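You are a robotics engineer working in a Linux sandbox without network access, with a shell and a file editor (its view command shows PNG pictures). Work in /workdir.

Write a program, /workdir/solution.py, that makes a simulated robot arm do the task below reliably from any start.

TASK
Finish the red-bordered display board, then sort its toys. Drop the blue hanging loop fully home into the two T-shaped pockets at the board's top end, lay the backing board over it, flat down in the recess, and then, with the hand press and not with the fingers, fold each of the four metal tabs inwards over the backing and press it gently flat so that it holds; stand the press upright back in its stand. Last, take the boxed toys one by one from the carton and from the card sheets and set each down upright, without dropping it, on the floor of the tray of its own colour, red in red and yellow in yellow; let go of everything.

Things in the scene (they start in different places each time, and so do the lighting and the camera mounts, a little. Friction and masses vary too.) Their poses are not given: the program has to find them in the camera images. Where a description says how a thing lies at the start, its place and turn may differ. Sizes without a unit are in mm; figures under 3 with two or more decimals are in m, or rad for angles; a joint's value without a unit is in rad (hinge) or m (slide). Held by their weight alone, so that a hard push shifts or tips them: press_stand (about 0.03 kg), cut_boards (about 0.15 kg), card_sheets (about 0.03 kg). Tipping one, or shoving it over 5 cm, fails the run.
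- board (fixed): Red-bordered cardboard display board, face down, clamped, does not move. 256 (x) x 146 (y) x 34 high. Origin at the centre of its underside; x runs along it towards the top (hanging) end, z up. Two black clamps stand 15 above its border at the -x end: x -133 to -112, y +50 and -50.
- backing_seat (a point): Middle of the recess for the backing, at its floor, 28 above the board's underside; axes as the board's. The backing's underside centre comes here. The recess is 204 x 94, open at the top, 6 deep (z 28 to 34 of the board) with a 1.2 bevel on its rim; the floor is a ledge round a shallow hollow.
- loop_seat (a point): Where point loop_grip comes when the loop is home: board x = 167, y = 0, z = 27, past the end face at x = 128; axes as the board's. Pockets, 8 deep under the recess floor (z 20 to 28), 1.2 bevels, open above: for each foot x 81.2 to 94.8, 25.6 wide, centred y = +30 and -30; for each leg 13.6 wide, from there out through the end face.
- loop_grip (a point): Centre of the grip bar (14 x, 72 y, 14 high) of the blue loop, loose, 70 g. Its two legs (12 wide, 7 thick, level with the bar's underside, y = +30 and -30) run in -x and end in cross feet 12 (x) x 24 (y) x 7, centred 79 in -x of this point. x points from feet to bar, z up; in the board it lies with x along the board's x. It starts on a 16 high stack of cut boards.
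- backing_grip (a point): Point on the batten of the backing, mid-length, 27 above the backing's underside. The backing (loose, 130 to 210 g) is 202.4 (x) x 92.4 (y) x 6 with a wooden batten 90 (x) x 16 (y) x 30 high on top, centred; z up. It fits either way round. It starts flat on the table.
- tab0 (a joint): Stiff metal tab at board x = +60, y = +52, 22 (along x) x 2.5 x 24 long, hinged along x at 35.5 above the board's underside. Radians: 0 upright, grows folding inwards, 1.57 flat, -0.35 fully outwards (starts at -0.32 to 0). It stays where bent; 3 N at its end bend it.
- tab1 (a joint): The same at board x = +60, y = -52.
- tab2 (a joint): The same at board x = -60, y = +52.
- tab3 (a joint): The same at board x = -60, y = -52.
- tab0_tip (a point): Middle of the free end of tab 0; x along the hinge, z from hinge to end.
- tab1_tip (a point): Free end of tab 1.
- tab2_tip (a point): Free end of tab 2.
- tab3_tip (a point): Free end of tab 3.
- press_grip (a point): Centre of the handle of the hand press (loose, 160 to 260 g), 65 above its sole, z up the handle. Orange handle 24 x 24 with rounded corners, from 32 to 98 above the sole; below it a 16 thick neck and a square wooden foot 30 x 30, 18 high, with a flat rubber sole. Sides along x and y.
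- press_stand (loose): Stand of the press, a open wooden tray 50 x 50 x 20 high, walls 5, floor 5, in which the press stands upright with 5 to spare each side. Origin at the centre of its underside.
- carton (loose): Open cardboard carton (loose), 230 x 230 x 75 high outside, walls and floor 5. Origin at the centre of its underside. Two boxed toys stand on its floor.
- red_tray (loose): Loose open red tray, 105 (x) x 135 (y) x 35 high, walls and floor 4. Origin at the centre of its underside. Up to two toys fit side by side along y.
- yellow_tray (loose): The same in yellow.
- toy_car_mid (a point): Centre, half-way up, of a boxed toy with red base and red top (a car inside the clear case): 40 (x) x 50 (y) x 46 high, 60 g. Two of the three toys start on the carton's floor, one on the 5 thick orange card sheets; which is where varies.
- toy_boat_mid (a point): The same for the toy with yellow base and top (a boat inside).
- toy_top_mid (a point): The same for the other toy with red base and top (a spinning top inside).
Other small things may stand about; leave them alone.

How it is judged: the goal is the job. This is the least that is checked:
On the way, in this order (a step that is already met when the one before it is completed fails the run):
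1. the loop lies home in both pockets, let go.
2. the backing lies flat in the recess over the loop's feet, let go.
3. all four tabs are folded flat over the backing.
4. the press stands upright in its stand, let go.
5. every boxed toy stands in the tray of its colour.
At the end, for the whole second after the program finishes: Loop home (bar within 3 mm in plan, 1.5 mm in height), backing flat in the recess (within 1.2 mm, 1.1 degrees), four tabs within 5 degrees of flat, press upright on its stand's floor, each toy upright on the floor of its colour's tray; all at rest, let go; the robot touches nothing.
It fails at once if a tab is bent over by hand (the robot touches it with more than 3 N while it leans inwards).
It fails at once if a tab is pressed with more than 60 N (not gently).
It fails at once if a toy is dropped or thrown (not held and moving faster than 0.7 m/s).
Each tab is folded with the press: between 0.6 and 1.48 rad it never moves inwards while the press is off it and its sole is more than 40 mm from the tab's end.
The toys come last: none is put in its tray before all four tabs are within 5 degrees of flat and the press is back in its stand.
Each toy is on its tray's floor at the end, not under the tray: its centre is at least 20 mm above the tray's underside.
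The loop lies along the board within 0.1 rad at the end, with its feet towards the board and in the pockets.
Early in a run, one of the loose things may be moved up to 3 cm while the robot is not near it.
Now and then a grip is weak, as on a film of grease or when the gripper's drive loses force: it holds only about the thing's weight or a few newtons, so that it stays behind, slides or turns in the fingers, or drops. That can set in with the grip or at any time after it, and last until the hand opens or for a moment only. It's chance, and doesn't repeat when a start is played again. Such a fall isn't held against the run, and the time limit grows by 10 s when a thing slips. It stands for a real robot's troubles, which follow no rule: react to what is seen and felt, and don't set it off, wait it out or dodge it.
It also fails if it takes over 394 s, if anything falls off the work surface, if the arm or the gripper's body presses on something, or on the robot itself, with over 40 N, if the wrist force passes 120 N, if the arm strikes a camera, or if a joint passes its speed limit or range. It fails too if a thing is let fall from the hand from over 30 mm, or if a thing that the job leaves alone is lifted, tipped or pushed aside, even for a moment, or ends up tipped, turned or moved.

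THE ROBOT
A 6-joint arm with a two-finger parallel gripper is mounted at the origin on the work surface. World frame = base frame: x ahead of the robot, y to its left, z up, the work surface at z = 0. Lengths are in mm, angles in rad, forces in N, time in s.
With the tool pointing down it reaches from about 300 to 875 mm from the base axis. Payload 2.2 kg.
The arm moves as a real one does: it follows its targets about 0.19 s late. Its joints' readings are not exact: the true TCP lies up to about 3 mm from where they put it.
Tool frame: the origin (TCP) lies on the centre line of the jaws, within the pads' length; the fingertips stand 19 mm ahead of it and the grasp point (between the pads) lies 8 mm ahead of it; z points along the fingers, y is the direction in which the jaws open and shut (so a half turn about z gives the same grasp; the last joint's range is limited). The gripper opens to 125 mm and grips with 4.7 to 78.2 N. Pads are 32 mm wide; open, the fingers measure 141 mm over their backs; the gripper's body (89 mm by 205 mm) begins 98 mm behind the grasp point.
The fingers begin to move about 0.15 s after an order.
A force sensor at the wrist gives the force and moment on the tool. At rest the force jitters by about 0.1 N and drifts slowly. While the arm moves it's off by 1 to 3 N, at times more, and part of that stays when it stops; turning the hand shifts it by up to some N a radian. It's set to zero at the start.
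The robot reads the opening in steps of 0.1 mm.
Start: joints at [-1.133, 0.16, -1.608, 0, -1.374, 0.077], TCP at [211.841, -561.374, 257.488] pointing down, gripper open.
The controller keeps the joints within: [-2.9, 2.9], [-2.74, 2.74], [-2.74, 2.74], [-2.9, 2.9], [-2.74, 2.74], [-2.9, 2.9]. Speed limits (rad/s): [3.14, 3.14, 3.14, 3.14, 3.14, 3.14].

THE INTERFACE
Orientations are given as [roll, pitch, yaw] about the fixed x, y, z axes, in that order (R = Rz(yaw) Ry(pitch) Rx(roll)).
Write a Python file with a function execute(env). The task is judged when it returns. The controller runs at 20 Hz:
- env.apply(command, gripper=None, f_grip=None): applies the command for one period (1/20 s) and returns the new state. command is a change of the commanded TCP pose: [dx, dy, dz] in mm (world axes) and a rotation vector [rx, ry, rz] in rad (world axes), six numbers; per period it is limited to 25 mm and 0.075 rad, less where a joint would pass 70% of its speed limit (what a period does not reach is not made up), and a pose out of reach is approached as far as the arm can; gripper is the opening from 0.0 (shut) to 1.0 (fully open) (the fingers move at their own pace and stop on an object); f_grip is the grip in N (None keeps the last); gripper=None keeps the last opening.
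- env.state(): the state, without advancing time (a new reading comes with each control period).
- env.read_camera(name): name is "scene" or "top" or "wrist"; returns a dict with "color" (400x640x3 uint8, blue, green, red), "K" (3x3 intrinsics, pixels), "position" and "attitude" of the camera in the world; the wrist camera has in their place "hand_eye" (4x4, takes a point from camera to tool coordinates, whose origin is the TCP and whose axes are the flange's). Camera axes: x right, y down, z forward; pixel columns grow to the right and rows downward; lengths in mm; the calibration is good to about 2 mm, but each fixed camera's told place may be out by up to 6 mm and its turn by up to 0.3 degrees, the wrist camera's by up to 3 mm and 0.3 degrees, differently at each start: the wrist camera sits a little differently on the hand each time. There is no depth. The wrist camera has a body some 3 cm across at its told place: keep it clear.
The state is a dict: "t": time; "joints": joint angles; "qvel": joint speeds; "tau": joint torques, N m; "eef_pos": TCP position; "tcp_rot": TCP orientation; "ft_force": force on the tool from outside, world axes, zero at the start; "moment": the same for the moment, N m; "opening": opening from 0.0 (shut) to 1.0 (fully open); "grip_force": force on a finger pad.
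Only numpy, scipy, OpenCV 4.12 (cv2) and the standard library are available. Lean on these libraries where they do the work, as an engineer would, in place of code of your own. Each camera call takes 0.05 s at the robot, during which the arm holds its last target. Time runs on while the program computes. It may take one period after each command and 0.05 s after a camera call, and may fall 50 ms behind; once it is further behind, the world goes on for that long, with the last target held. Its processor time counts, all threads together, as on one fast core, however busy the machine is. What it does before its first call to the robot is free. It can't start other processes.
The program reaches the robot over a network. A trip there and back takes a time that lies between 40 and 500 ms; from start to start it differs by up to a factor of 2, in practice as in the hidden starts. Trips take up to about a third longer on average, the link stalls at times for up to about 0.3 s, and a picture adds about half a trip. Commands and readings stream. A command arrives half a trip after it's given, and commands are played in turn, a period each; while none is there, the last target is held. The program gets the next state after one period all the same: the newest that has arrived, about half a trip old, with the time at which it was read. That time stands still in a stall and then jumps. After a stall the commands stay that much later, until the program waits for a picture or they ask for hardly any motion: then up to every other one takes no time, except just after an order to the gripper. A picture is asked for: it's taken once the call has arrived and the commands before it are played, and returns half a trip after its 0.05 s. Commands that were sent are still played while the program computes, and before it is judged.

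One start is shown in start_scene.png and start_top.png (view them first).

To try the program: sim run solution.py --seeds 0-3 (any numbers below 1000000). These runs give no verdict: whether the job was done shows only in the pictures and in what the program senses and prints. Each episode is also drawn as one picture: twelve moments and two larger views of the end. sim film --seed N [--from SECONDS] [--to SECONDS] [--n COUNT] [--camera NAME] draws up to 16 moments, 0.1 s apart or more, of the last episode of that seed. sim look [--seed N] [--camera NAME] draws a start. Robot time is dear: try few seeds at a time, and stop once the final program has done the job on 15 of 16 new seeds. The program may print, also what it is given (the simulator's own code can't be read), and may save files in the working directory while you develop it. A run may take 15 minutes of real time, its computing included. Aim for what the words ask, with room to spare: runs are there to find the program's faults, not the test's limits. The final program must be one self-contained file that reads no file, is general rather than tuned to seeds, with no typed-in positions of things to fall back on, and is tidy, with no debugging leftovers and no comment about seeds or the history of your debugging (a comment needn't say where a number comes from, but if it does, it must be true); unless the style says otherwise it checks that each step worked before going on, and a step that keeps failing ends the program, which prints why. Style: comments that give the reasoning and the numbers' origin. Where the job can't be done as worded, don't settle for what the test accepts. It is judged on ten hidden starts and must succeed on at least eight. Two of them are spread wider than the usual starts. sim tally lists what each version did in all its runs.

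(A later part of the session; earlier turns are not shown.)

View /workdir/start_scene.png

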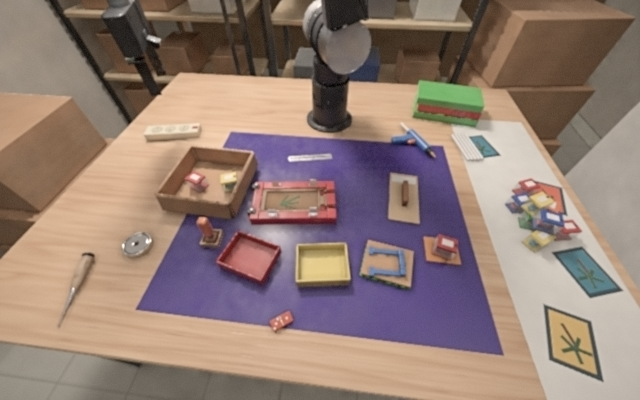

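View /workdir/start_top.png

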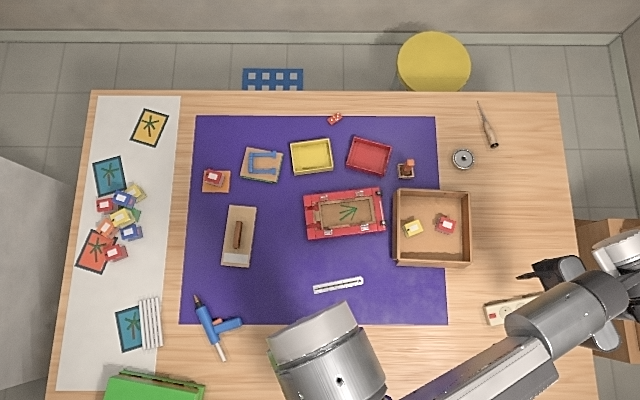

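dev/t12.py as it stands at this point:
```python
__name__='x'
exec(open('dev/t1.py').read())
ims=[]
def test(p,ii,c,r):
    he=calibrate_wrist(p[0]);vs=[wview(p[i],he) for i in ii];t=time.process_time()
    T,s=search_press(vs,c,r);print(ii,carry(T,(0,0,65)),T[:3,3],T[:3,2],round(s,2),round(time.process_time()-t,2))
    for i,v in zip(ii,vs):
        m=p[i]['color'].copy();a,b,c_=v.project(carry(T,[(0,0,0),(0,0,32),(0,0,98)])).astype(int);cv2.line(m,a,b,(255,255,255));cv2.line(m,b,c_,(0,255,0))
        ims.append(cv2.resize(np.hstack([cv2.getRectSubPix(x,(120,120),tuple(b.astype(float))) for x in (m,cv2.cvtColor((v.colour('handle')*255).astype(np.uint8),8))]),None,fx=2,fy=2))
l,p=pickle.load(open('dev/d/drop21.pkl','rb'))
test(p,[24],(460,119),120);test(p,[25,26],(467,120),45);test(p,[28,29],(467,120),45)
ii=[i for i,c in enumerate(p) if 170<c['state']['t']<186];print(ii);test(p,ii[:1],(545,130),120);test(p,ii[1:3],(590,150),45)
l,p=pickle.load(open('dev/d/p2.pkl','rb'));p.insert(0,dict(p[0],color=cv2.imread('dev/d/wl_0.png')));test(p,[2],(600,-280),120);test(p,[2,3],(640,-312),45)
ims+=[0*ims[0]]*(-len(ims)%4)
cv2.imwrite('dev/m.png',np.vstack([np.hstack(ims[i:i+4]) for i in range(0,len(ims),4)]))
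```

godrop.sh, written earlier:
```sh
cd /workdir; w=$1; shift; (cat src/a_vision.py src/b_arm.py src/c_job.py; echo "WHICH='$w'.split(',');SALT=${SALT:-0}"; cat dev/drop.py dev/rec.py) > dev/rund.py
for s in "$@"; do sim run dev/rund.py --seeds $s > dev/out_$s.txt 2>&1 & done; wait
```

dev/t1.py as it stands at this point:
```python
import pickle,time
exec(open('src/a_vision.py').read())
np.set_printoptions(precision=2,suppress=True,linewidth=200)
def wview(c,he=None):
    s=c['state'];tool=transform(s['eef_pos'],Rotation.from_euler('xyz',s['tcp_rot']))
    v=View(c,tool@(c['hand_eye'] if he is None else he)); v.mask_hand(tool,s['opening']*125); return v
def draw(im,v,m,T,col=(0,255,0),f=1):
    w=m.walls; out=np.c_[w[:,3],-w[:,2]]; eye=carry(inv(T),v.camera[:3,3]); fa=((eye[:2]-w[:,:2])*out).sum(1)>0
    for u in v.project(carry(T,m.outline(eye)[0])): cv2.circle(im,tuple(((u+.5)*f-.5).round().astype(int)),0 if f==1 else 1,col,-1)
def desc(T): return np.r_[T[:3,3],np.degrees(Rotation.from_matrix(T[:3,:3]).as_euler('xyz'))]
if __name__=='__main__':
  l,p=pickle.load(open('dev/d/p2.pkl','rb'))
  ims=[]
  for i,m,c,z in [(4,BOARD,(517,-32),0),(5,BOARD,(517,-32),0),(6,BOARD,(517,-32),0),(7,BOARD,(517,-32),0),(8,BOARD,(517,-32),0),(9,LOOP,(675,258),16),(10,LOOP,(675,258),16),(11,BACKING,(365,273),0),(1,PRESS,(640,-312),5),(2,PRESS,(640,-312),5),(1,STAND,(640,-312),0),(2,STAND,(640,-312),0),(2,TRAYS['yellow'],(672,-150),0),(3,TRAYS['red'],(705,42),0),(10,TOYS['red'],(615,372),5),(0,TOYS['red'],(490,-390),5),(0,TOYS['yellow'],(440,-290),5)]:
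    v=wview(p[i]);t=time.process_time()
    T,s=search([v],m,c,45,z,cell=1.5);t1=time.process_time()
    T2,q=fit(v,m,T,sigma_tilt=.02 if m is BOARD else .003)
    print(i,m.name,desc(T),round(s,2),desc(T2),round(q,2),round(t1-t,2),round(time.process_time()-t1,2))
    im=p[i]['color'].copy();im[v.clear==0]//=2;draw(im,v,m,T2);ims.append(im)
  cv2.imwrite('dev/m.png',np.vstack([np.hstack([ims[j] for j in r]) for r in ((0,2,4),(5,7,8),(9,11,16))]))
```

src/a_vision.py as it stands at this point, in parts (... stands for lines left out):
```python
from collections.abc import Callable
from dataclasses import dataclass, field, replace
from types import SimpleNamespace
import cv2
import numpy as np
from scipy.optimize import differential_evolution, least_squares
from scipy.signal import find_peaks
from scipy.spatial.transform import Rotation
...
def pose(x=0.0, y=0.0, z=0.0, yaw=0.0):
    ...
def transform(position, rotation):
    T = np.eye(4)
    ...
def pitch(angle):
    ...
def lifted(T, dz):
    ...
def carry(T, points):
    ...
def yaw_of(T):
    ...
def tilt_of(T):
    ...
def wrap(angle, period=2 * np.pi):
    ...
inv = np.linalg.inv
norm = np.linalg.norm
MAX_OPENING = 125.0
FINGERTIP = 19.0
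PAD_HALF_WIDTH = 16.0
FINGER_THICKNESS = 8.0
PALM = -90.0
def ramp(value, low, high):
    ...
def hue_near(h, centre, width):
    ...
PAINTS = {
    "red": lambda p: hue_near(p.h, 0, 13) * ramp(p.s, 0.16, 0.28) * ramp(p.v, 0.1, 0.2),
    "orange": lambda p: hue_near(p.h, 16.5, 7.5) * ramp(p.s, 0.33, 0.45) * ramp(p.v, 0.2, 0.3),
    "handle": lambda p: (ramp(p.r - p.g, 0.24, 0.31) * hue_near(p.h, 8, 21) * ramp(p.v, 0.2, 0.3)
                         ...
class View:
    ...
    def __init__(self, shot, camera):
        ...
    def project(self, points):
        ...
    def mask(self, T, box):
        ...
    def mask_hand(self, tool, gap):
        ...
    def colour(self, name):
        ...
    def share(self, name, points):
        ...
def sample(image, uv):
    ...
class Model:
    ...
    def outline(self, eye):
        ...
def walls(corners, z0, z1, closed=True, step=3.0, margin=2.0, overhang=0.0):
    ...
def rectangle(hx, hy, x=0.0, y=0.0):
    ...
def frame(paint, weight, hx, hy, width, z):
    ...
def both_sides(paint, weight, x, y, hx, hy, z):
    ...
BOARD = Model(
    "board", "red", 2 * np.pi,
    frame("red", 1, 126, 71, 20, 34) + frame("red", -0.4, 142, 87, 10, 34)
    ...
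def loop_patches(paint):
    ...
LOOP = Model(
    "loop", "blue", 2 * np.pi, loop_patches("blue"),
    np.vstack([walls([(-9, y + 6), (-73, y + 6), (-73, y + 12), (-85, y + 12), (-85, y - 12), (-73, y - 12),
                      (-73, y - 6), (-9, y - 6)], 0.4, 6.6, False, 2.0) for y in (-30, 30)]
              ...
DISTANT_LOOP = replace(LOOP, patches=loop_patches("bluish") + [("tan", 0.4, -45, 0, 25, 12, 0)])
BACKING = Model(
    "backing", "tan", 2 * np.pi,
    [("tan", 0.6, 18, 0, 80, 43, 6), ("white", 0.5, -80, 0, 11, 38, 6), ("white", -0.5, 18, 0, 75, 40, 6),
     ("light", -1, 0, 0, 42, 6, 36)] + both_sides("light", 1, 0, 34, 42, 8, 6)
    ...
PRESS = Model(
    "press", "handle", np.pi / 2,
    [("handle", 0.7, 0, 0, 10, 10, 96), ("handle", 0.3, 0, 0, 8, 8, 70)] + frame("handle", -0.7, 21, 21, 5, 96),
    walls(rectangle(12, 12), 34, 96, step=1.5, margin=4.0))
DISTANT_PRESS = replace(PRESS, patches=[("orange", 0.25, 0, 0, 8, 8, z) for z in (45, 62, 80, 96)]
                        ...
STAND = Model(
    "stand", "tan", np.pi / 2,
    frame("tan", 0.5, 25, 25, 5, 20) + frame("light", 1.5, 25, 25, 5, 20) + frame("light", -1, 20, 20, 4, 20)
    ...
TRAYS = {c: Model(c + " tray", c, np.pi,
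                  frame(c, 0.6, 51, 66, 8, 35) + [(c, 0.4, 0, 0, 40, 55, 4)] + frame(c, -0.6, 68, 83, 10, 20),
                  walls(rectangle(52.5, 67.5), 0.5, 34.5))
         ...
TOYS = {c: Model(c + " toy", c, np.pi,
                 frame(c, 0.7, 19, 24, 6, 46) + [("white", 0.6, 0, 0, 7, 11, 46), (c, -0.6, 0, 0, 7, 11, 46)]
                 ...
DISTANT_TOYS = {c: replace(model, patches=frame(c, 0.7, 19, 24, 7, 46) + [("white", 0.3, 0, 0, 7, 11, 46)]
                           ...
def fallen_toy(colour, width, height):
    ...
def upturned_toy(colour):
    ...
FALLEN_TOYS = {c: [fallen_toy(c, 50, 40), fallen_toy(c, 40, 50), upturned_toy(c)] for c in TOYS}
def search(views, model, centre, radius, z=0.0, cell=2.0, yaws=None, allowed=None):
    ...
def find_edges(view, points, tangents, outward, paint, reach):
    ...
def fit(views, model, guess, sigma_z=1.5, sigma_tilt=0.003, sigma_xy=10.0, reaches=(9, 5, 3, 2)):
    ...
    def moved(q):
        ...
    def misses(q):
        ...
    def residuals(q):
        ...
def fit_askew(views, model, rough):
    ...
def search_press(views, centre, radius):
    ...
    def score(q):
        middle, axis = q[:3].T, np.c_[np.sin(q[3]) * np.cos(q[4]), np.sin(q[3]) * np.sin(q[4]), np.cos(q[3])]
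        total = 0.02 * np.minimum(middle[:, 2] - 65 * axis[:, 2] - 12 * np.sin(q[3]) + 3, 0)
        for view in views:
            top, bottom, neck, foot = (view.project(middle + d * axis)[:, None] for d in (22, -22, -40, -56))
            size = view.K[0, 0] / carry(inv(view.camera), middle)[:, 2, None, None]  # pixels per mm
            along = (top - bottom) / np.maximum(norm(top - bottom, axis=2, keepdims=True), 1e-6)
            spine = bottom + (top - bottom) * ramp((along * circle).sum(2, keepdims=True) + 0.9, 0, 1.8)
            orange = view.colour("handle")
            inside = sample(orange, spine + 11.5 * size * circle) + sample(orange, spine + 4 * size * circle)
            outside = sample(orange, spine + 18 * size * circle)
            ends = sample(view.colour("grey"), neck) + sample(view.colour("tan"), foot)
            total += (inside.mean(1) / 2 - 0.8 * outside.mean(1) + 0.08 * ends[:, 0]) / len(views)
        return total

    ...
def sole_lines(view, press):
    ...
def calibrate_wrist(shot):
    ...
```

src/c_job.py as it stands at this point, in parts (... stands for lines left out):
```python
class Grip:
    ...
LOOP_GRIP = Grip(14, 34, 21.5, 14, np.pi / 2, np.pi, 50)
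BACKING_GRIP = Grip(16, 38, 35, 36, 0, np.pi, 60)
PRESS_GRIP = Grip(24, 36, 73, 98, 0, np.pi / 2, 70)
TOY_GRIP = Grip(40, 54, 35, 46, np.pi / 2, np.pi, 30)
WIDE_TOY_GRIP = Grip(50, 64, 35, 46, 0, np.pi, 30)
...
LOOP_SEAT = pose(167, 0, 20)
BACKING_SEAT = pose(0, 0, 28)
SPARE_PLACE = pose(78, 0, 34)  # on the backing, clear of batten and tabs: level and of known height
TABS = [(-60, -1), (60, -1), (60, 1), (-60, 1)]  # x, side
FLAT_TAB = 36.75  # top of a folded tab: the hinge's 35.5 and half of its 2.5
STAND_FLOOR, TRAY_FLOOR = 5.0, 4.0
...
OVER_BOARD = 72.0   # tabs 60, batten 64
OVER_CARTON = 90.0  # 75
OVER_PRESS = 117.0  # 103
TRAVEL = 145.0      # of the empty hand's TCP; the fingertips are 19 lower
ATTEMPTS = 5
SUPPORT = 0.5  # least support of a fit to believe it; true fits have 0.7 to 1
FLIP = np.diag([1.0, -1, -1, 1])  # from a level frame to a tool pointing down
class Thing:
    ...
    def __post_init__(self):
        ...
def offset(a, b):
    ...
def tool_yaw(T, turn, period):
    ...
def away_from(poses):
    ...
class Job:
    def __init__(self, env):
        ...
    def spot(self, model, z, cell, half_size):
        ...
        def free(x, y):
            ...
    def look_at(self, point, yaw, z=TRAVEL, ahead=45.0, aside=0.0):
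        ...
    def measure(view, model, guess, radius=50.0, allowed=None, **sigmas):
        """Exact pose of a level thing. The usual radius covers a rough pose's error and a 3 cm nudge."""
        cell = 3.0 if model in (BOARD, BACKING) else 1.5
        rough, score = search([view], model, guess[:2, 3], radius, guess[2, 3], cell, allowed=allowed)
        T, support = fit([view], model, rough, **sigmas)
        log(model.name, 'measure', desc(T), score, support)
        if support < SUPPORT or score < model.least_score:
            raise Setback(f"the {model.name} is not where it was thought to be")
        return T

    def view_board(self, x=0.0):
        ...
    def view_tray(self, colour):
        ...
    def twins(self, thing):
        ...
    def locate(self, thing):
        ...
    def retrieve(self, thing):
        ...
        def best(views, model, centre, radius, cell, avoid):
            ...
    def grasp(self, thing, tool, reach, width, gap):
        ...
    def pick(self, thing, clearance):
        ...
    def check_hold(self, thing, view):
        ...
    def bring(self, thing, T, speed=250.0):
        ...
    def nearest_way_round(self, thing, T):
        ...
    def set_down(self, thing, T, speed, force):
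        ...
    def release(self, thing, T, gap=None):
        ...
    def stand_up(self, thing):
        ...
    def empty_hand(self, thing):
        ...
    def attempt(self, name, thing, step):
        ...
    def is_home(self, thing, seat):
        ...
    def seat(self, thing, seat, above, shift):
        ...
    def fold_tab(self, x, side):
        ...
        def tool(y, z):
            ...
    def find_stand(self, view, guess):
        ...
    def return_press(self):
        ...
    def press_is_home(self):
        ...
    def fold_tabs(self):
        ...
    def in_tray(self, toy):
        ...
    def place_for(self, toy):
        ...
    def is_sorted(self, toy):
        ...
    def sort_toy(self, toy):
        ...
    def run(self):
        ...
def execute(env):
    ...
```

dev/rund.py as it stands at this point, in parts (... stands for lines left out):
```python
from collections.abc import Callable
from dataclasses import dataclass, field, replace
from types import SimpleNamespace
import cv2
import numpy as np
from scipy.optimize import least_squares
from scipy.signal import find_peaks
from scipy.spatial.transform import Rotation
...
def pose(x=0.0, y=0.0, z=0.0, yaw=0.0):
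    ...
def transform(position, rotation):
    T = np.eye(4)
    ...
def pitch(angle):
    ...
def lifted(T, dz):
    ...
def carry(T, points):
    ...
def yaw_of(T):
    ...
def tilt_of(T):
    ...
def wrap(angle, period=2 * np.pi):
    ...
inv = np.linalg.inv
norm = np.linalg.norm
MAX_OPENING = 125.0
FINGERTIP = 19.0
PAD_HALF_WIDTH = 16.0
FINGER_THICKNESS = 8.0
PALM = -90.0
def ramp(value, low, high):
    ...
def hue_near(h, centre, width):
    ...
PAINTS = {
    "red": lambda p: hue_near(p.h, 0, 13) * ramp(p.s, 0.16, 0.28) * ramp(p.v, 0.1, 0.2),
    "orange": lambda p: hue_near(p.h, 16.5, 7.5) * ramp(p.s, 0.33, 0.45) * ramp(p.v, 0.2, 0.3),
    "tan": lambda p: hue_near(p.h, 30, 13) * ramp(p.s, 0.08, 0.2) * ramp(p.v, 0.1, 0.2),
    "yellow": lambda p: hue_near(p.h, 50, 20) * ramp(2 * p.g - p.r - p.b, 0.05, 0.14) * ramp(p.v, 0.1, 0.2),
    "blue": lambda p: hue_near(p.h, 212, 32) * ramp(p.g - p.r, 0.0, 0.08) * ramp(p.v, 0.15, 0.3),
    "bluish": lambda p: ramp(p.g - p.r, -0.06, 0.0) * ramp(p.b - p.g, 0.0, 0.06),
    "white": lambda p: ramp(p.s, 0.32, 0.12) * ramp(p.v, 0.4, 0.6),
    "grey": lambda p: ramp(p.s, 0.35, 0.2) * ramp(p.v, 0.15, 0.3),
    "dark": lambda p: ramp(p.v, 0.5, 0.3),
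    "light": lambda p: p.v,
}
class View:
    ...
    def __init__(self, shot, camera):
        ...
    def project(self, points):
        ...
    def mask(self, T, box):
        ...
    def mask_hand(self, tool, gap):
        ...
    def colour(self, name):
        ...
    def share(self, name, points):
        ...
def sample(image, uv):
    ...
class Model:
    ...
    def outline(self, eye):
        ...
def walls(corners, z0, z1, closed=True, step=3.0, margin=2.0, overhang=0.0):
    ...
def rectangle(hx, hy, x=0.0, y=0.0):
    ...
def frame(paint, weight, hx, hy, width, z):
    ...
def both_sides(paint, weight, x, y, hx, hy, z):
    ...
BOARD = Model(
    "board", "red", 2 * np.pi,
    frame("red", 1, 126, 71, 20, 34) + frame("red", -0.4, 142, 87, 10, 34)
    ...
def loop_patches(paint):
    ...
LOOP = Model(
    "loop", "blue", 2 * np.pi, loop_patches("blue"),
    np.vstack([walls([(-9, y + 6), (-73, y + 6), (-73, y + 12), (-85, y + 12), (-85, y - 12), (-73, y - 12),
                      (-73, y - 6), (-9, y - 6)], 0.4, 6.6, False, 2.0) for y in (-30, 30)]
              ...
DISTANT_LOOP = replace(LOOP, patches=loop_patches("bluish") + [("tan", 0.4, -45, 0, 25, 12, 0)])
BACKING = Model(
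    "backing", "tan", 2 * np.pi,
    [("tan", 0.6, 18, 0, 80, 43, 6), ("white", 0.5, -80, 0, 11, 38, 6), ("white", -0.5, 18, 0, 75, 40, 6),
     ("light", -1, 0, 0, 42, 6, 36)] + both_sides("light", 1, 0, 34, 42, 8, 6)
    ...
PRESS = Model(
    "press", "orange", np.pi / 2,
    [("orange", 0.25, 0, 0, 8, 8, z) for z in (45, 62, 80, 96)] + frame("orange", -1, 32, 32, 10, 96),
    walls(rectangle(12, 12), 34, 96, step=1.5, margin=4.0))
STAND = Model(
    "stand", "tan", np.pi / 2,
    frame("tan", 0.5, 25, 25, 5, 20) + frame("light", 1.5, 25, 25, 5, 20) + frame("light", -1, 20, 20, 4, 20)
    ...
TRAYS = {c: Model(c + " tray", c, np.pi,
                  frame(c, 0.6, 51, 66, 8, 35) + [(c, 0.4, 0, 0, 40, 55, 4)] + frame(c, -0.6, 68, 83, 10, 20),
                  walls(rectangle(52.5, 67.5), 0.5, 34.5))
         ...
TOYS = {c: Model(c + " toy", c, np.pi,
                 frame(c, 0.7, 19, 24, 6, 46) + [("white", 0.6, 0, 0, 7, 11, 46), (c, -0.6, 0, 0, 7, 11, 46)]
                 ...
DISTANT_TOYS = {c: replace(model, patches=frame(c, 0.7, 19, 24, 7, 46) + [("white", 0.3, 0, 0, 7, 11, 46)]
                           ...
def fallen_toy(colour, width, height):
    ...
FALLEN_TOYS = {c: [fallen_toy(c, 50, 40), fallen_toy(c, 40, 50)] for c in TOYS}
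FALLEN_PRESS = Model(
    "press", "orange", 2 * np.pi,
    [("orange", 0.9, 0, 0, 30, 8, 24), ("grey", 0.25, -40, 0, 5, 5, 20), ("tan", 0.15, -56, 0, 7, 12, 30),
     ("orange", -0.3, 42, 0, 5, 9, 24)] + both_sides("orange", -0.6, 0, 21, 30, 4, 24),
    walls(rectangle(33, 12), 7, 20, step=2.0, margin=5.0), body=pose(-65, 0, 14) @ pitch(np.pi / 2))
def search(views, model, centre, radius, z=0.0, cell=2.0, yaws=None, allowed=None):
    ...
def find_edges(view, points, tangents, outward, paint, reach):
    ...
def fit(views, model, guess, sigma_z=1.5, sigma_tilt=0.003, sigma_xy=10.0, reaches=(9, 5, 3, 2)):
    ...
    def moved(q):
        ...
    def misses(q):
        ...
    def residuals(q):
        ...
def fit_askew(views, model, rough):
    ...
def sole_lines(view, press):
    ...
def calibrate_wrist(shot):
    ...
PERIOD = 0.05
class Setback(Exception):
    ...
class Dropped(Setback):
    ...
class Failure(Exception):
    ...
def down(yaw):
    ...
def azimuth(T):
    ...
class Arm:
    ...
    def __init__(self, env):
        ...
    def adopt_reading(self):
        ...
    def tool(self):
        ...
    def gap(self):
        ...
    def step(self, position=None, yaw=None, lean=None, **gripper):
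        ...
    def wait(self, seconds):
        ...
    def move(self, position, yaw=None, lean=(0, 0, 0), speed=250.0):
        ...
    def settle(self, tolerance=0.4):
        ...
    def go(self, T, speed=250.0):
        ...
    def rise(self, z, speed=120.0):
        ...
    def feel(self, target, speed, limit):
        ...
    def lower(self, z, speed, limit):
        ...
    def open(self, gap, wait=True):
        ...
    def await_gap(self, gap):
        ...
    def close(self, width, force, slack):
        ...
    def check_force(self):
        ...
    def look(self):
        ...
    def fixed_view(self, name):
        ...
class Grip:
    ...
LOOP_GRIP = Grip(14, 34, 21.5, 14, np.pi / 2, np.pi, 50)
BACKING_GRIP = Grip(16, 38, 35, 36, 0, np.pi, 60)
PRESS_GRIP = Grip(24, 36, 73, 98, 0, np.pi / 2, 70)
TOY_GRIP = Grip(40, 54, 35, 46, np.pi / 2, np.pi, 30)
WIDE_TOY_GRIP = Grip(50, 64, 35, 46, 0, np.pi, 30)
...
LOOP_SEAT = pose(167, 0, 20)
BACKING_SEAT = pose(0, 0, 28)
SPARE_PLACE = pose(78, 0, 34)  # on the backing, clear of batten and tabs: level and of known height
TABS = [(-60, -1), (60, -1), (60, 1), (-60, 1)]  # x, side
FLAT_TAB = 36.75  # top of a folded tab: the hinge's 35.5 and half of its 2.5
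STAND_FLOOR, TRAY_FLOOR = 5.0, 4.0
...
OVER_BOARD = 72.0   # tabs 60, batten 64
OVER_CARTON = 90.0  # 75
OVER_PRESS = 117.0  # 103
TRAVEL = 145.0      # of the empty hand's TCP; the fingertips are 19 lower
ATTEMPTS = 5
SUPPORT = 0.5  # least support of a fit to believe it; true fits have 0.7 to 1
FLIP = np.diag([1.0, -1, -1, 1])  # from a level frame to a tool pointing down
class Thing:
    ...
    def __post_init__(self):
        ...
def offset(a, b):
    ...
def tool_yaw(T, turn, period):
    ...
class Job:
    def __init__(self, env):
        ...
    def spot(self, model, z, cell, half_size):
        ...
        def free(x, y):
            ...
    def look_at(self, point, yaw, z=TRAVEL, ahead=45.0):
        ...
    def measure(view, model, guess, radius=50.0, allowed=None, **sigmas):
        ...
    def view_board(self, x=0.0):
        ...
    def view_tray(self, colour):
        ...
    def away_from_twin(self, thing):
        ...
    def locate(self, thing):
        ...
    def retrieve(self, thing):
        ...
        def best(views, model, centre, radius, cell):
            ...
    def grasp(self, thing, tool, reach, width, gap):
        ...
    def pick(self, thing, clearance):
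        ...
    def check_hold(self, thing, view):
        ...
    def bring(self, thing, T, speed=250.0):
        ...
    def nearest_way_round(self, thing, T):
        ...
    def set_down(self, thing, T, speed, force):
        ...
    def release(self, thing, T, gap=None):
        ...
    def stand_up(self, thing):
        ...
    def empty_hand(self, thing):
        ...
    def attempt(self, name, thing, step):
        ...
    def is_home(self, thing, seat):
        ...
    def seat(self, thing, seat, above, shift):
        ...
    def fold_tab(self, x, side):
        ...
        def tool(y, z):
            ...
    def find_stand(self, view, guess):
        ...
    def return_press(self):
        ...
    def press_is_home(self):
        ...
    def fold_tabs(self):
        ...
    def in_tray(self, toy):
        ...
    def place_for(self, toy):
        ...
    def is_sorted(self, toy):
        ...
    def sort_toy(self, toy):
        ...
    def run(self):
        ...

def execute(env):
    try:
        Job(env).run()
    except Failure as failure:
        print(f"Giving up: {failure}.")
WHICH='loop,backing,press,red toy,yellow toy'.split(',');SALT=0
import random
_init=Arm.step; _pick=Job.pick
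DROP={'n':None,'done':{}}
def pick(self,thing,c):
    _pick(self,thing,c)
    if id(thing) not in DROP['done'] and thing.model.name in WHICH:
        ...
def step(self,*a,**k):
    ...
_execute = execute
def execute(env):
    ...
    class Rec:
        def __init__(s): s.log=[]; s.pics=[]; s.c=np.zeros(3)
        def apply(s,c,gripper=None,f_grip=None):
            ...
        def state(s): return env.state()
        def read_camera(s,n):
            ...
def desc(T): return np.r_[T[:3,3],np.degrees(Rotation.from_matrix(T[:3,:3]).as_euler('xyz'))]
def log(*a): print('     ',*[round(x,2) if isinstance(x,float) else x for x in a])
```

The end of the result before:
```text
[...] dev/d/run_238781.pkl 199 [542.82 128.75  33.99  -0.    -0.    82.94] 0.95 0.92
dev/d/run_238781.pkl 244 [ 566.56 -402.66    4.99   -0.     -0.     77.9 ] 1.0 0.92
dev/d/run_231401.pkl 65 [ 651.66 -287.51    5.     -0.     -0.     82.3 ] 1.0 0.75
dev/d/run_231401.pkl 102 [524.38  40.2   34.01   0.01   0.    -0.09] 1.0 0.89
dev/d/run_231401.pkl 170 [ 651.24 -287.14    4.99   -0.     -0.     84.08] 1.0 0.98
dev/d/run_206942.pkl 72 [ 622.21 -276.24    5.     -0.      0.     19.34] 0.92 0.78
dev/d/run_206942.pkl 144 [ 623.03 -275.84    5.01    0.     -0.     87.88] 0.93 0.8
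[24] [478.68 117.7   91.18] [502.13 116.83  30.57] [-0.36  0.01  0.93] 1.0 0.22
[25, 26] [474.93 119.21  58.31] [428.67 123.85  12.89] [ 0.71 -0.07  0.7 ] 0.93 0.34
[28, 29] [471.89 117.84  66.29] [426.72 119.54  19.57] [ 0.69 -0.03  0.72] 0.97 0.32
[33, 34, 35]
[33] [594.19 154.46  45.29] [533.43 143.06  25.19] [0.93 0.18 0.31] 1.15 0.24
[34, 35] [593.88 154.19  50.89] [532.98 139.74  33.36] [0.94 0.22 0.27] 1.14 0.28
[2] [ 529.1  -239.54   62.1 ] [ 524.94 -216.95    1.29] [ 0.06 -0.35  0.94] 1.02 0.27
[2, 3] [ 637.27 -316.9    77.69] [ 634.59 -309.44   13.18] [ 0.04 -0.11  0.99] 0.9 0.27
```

```bash
cd /workdir; python3 - <<'E'
s=open('src/a_vision.py').read()
s=s.replace('''            orange = view.colour("handle")
            inside = sample(orange, spine + 11.5 * size * circle) + sample(orange, spine + 4 * size * circle)
            outside = sample(orange, spine + 18 * size * circle)
''','''            inside = (sample(view.colour("handle"), spine + 11.5 * size * circle)
                      + sample(view.colour("orange"), spine + 4 * size * circle))
            outside = sample(view.colour("handle"), spine + 18 * size * circle)
''')
open('src/a_vision.py','w').write(s)
s=open('src/c_job.py').read()
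s=s.replace('''        T, support = fit([view], model, rough, **sigmas)
''','''        # The press's handle is so rounded that the search says little about its turn.
        turns = np.linspace(0, np.pi / 2, 5, endpoint=False) if model is PRESS else [0.0]
        T, support = max((fit([view], model, rough @ pose(yaw=turn), **sigmas) for turn in turns),
                         key=lambda found: found[1])
''')
open('src/c_job.py','w').write(s)
E
python3 dev/t12.py; sh dev/godrop.sh "press,red toy,yellow toy" 4 6 13;  cat dev/out_4.txt dev/out_6.txt dev/out_13.txt | grep -v -e spot -e sole -e 'tab look' -e 'board ' -e 'tray measure' -e 'stand measure' -e ' hold' -e 'finding'
```

```text
[24] [477.08 118.8   82.7 ] [502.14 119.    22.72] [-0.39 -0.    0.92] 0.9 0.25
[25, 26] [482.69 118.64  74.66] [477.51 118.45   9.86] [0.08 0.   1.  ] 0.8 0.32
[28, 29] [482.88 118.73  81.58] [479.63 120.59  16.69] [ 0.05 -0.03  1.  ] 0.79 0.31
[33, 34, 35]
[33] [594.19 154.46  45.27] [533.43 143.07  25.19] [0.93 0.18 0.31] 1.08 0.23
[34, 35] [593.91 154.19  51.01] [533.   139.81  33.45] [0.94 0.22 0.27] 1.06 0.34
[2] [ 633.9  -315.08   66.18] [ 625.56 -309.22    1.98] [ 0.13 -0.09  0.99] 0.91 0.22
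[2, 3] [ 637.26 -316.93   77.6 ] [ 634.55 -309.39   13.09] [ 0.04 -0.12  0.99] 0.84 0.31
seed 4: stopped at 394.01 s: out of time (394.01 s, 14.42 s of it while the program computed)
  peaks (forces smoothed over 0.04 s; joint_speed as a share of its limit): {'wrist_N': 80.57, 'joint_speed': 0.6}
  printed:
          loop measure [638.72 247.03  15.71   0.     0.    87.61] 0.98 0.86
          loop set down -0.26 [-2.83  0.46 13.72]
          loop seated [ 0.2  -0.71  0.47  0.31  0.08  0.08] 0.84
    32 s: loop: done
          backing measure [337.09 378.63  -0.15  -0.01   0.02   6.13] 1.12 1.0
          backing set down -0.19 [-3.7  -0.33 14.74]
          backing seated [ 0.85 -0.51 -0.19 -0.4  -0.21  0.08] 1.0
    56 s: backing: done
          press measure [ 651.67 -256.1     4.99    0.     -0.     84.71] 0.92 0.73
    68 s: tabs: the press has moved in the fingers
          press set down 3.03 [-1.18  0.91  5.35]
          press measure [ 648.31 -255.95    4.99    0.     -0.01   83.37] 0.91 0.98
       FORCED DROP [ 605.8 -100.1  163. ]
    92 s: tabs: the fingers have closed on nothing
          lead [ 697.3  -101.3    60.08]
             press [639.72 -82.66  25.23   0.    74.59 -15.92] [ 0.93 -0.26  0.27] 0.74
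          press set down 5.96 [-1.33  2.04  5.56]
          press measure [539.49  39.75  33.62   0.    -0.    81.02] 0.97 0.98
          tab -60 -1 -0.03 [-3.57  0.97  9.42]
          tab 60 -1 -0.07 [-3.72  0.63  9.37]
          tab 60 1 -0.21 [ 0.49  0.95 10.99]
          tab -60 1 -0.18 [ 0.45  0.26 10.38]
          press set down -0.13 [-0.96  0.79  5.59]
          press measure [ 646.55 -255.79    4.98    0.     -0.     -3.4 ] 0.93 0.91
    200 s: tabs: done
          red toy measure [ 476.39 -398.48    4.71    0.      0.     18.27] 1.29 0.99
       FORCED DROP [ 601.31 -247.37  152.22]
    220 s: red toy: the fingers have closed on nothing
          lead [ 596.5  -219.39    2.  ]
             fit 0 [ 596.29 -211.18  -19.38   -0.     -0.     83.29] 0.62 0.33
             fit 1 [ 591.49 -222.86   -2.29   -0.      0.    172.46] 1.02 0.82
             fit 2 [ 592.3  -217.87  -11.74    0.      0.    172.88] 0.99 0.9
    241 s: red toy: the fingers met something on the way to the red toy
          lead [ 611.75 -221.53    2.  ]
             fit 0 [ 597.52 -213.89    5.49   22.59   10.92   92.13] 0.65 0.39
             fit 1 [ 610.66 -224.15   -1.47   -0.     -0.   -177.9 ] 0.95 0.82
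             fit 2 [ 610.52 -219.19  -11.35    0.     -0.   -177.79] 0.89 0.86
             fit 3 [ 658.74 -166.14    0.26    1.05  -26.95   -5.91] 0.48 0.56
    260 s: red toy: the fingers met something on the way to the red toy
          lead [ 526.64 -281.11    2.  ]
             fit 0 [ 524.34 -280.71    3.82   -0.      0.01  165.45] 1.28 0.83
             fit 1 [ 532.84 -280.9    18.73    1.96   12.76 -104.6 ] 0.57 0.47
             fit 2 [ 528.37 -276.43    7.3    -0.      0.     76.41] 0.68 0.41
             fit 3 [ 524.39 -280.68    3.93   -0.      0.01  165.49] 0.68 0.89
          red toy measure [ 526.55 -281.25    3.61    0.     -0.    165.34] 1.29 1.0
          red toy set down -1.64 [-0.46  0.45  5.07]
          red toy measure [ 675.3  -157.37    2.37   -0.     -0.    174.39] 1.12 1.0
    297 s: red toy: done
          red toy measure [ 487.61 -329.65    5.      0.      0.    165.6 ] 0.0 0.0
          lead [ 631.5 -224.5    2. ]
             fit 0 [ 641.86 -206.47  -11.51    0.      0.     85.14] 0.68 0.48
             fit 1 [ 634.2  -226.91   -1.37   -0.      0.    178.28] 1.0 0.91
             fit 2 [ 634.37 -221.82  -11.27    0.      0.    178.48] 0.86 0.91
             fit 3 [ 665.45 -175.94    3.71  -32.43    3.92   84.51] 0.65 0.57
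    319 s: red toy: the fingers met something on the way to the red toy
          lead [ 652.23 -230.42    2.  ]
             fit 0 [ 647.58 -208.05  -15.9     0.      0.    113.72] 0.72 0.36
             fit 1 [ 651.76 -229.53   -1.11   -0.      0.   -154.8 ] 1.09 0.93
             fit 2 [ 654.16 -234.42  -11.76   -0.      0.01 -154.93] 0.91 0.91
             fit 3 [ 654.48 -174.09   -6.66  -14.07    2.39   84.6 ] 0.6 0.5
    340 s: red toy: the fingers met something on the way to the red toy
          lead [ 653.05 -230.96    2.  ]
             fit 0 [ 623.31 -223.46   28.06   49.74    0.94  114.85] 0.68 0.44
             fit 1 [ 651.57 -229.46   -0.65   -0.      0.   -154.77] 1.1 0.98
             fit 2 [ 653.76 -234.12  -10.77   -0.      0.   -154.76] 0.93 0.94
             fit 3 [ 649.44 -161.42   -3.45   -1.97   -4.52   82.02] 0.49 0.5
          red toy set down 5.92 [-0.7   0.49  5.02]
          red toy measure [540.28  45.42  32.72   0.     0.    82.57] 1.24 0.92
    386 s: red toy: the fingers met something on the way to the red toy
          red toy measure [539.74  43.02  32.55  -0.     0.    82.92] 1.25 1.0
    key 207998
seed 4 drawn, picture: /workdir/pics/film_61_4.png
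1 run
seed 6: ran (342.29 s, 8.72 s of it while the program computed)
  peaks (forces smoothed over 0.04 s; joint_speed as a share of its limit): {'wrist_N': 46.35, 'joint_speed': 0.5}
  printed:
          loop measure [648.75 174.4   14.54  -0.    -0.03 114.23] 0.98 0.9
          loop set down -0.2 [-3.    0.59 13.7 ]
          loop seated [ 0.08 -0.3   0.03  0.33 -0.21  0.28] 0.83
    33 s: loop: done
          backing measure [302.48 309.2   -1.66   0.    -0.     8.92] 1.19 1.0
          backing set down 0.26 [-3.92  0.98 15.41]
          backing seated [-0.32  0.54  0.02  0.4   0.09  0.08] 1.0
    57 s: backing: done
          press measure [ 631.52 -341.34    5.     -0.      0.      7.49] 0.99 0.92
       FORCED DROP [518.69 -95.41 116.59]
          tab -60 -1 -1.01 [-3.78  0.79  9.83]
          tab 60 -1 -1.06 [-3.96  0.1  10.53]
          tab 60 1 -1.28 [-0.29  0.27 11.37]
          tab -60 1 -1.23 [-0.32  0.63 10.91]
    125 s: tabs: the press has moved in the fingers
          press set down 0.21 [-0.39  0.76  5.14]
          press measure [ 633.34 -340.56    5.      0.     -0.      5.38] 0.99 0.97
    142 s: tabs: done
          red toy measure [ 371.4  -318.96    4.5     0.      0.     19.16] 1.29 1.0
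       FORCED DROP [ 571.78 -130.66  124.44]
    162 s: red toy: the fingers have closed on nothing
          lead [ 606.81 -125.7     2.  ]
             fit 0 [ 605.67 -125.45   -0.03   -0.01   -0.    167.9 ] 1.24 0.97
             fit 1 [ 577.47 -119.58    6.4     0.     -0.    -12.17] 0.78 0.44
             fit 2 [ 576.61 -123.73   -3.51    0.     -0.    -12.37] 0.69 0.38
             fit 3 [ 605.75 -125.6     0.28   -0.01   -0.    167.97] 0.68 0.95
          red toy measure [ 605.2  -126.43   -0.11    0.     -0.    168.43] 1.28 1.0
    189 s: red toy: the fingers met something on the way to the red toy
          red toy measure [ 605.44 -125.48   -0.38    0.      0.    167.99] 1.28 0.98
          red toy set down 0.36 [2.59 0.81 6.74]
          red toy measure [650.65 -55.16   1.07   0.    -0.    75.62] 1.09 1.0
    215 s: red toy: done
          red toy measure [ 362.96 -433.4     4.43    0.     -0.    175.51] 1.28 0.92
       FORCED DROP [ 398.07 -382.99  124.9 ]
    229 s: red toy: the fingers have closed on nothing
          lead [ 369.87 -387.75    2.  ]
             fit 0 [ 352.48 -376.94  -11.25   -0.     -0.    112.03] 0.61 0.41
             fit 1 [ 352.66 -390.57    2.51   -0.      0.   -157.83] 1.07 0.99
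             fit 2 [ 350.68 -385.72   -7.28   -0.      0.   -157.98] 0.91 0.95
          red toy set down 6.79 [-0.61  0.58  4.98]
          red toy measure [489.54  46.72  31.24   0.     0.    87.73] 1.23 0.98
          red toy set down -1.62 [-0.57  0.72  6.4 ]
          red toy measure [666.89   6.92   3.01   0.    -0.   165.5 ] 1.14 0.81
    287 s: red toy: done
          yellow toy measure [507.47 334.38   3.62   0.    -0.     6.96] 1.29 1.0
       FORCED DROP [525.45 274.78 124.9 ]
    302 s: yellow toy: the fingers have closed on nothing
          lead [535.07 229.33   2.  ]
             fit 0 [534.36 228.68  -1.09  -0.    -0.   148.6 ] 1.23 0.91
             fit 1 [512.19 244.67  11.47  -0.     0.   -31.28] 0.59 0.28
             fit 2 [ 533.84  223.59    2.81    0.      0.   -121.49] 0.58 0.38
             fit 3 [534.38 228.69  -1.13  -0.    -0.   148.59] 0.76 0.97
          yellow toy measure [534.32 228.38  -1.01  -0.     0.   148.75] 1.28 1.0
          yellow toy set down -0.04 [-1.08  0.72  7.58]
          yellow toy measure [ 672.24 -211.74    0.77    0.     -0.    168.1 ] 1.09 0.99
    341 s: yellow toy: done
    key 244062
seed 6 drawn, picture: /workdir/pics/film_59_6.png
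1 run
seed 13: ran (217.27 s, 8.65 s of it while the program computed)
  peaks (forces smoothed over 0.04 s; joint_speed as a share of its limit): {'wrist_N': 40.58, 'joint_speed': 0.54}
  printed:
          loop measure [609.26 257.88  15.02  -0.    -0.02 117.81] 0.98 0.99
          loop set down -0.46 [-2.82  0.22 15.06]
          loop seated [-0.29 -0.72 -2.53  0.59  1.37  0.04] 0.79
    32 s: loop: the loop is not home
          lead [525.51 147.37  18.  ]
             fit 0 [523.71 147.91  19.49  -0.01   0.03  85.89] 0.98 0.83
          loop seated [-0.79 -0.68 -1.47  0.51  0.91  0.1 ] 0.68
    46 s: loop: done
          backing measure [ 26.87 447.03  -0.27   0.    -0.   -85.92] 0.88 0.41
          lead [ 29.31 451.16   2.  ]
             fit 0 [ 16.46 450.12  -3.73  -0.    -0.01 -99.5 ] 0.89 0.48
    61 s: backing: the backing cannot be found
          backing measure [ 78.16 456.19  -0.02   0.    -0.   -75.84] 0.84 0.29
          lead [ 36.37 454.81  18.  ]
             fit 0 [ 16.55 452.46  -4.74  -0.    -0.   -99.47] 0.89 0.48
    76 s: backing: the backing cannot be found
          backing measure [354.02 431.15  -2.16  -0.01   0.01  15.82] 1.0 1.0
          backing set down -0.08 [-3.93  0.79 14.  ]
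          backing seated [-0.35 -0.77 -0.06 -0.12 -0.03  0.04] 1.0
    102 s: backing: done
          press measure [ 662.92 -249.54    5.     -0.      0.01   -1.63] 0.97 0.98
          tab -60 -1 1.76 [-3.89  0.8   9.38]
          tab 60 -1 1.8 [-3.87  0.65  9.63]
       FORCED DROP [430.85  47.79 139.76]
    143 s: tabs: the fingers have closed on nothing
          lead [452.87  64.43 103.17]
             press [394.85  57.89  22.31   0.    55.3   10.17] [0.81 0.15 0.57] 0.91
    161 s: tabs: the fingers met something on the way to the press
          lead [448.3   84.36  44.39]
             press [390.87  84.51  23.61   0.    63.4   -2.46] [ 0.89 -0.04  0.45] 0.92
    179 s: tabs: the fingers met something on the way to the press
          lead [448.58  83.43  44.44]
             press [395.29  84.6   17.51  -0.    56.55  -2.85] [ 0.83 -0.04  0.55] 0.94
    196 s: tabs: the fingers met something on the way to the press
          lead [449.    83.15  44.22]
             press [397.38  84.    15.53   0.    53.99  -2.37] [ 0.81 -0.03  0.59] 0.93
    214 s: tabs: the fingers met something on the way to the press
    Giving up: tabs failed 5 times; the last time, the fingers met something on the way to the press.
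    key 241229
seed 13 drawn, picture: /workdir/pics/film_60_13.png
1 run
```

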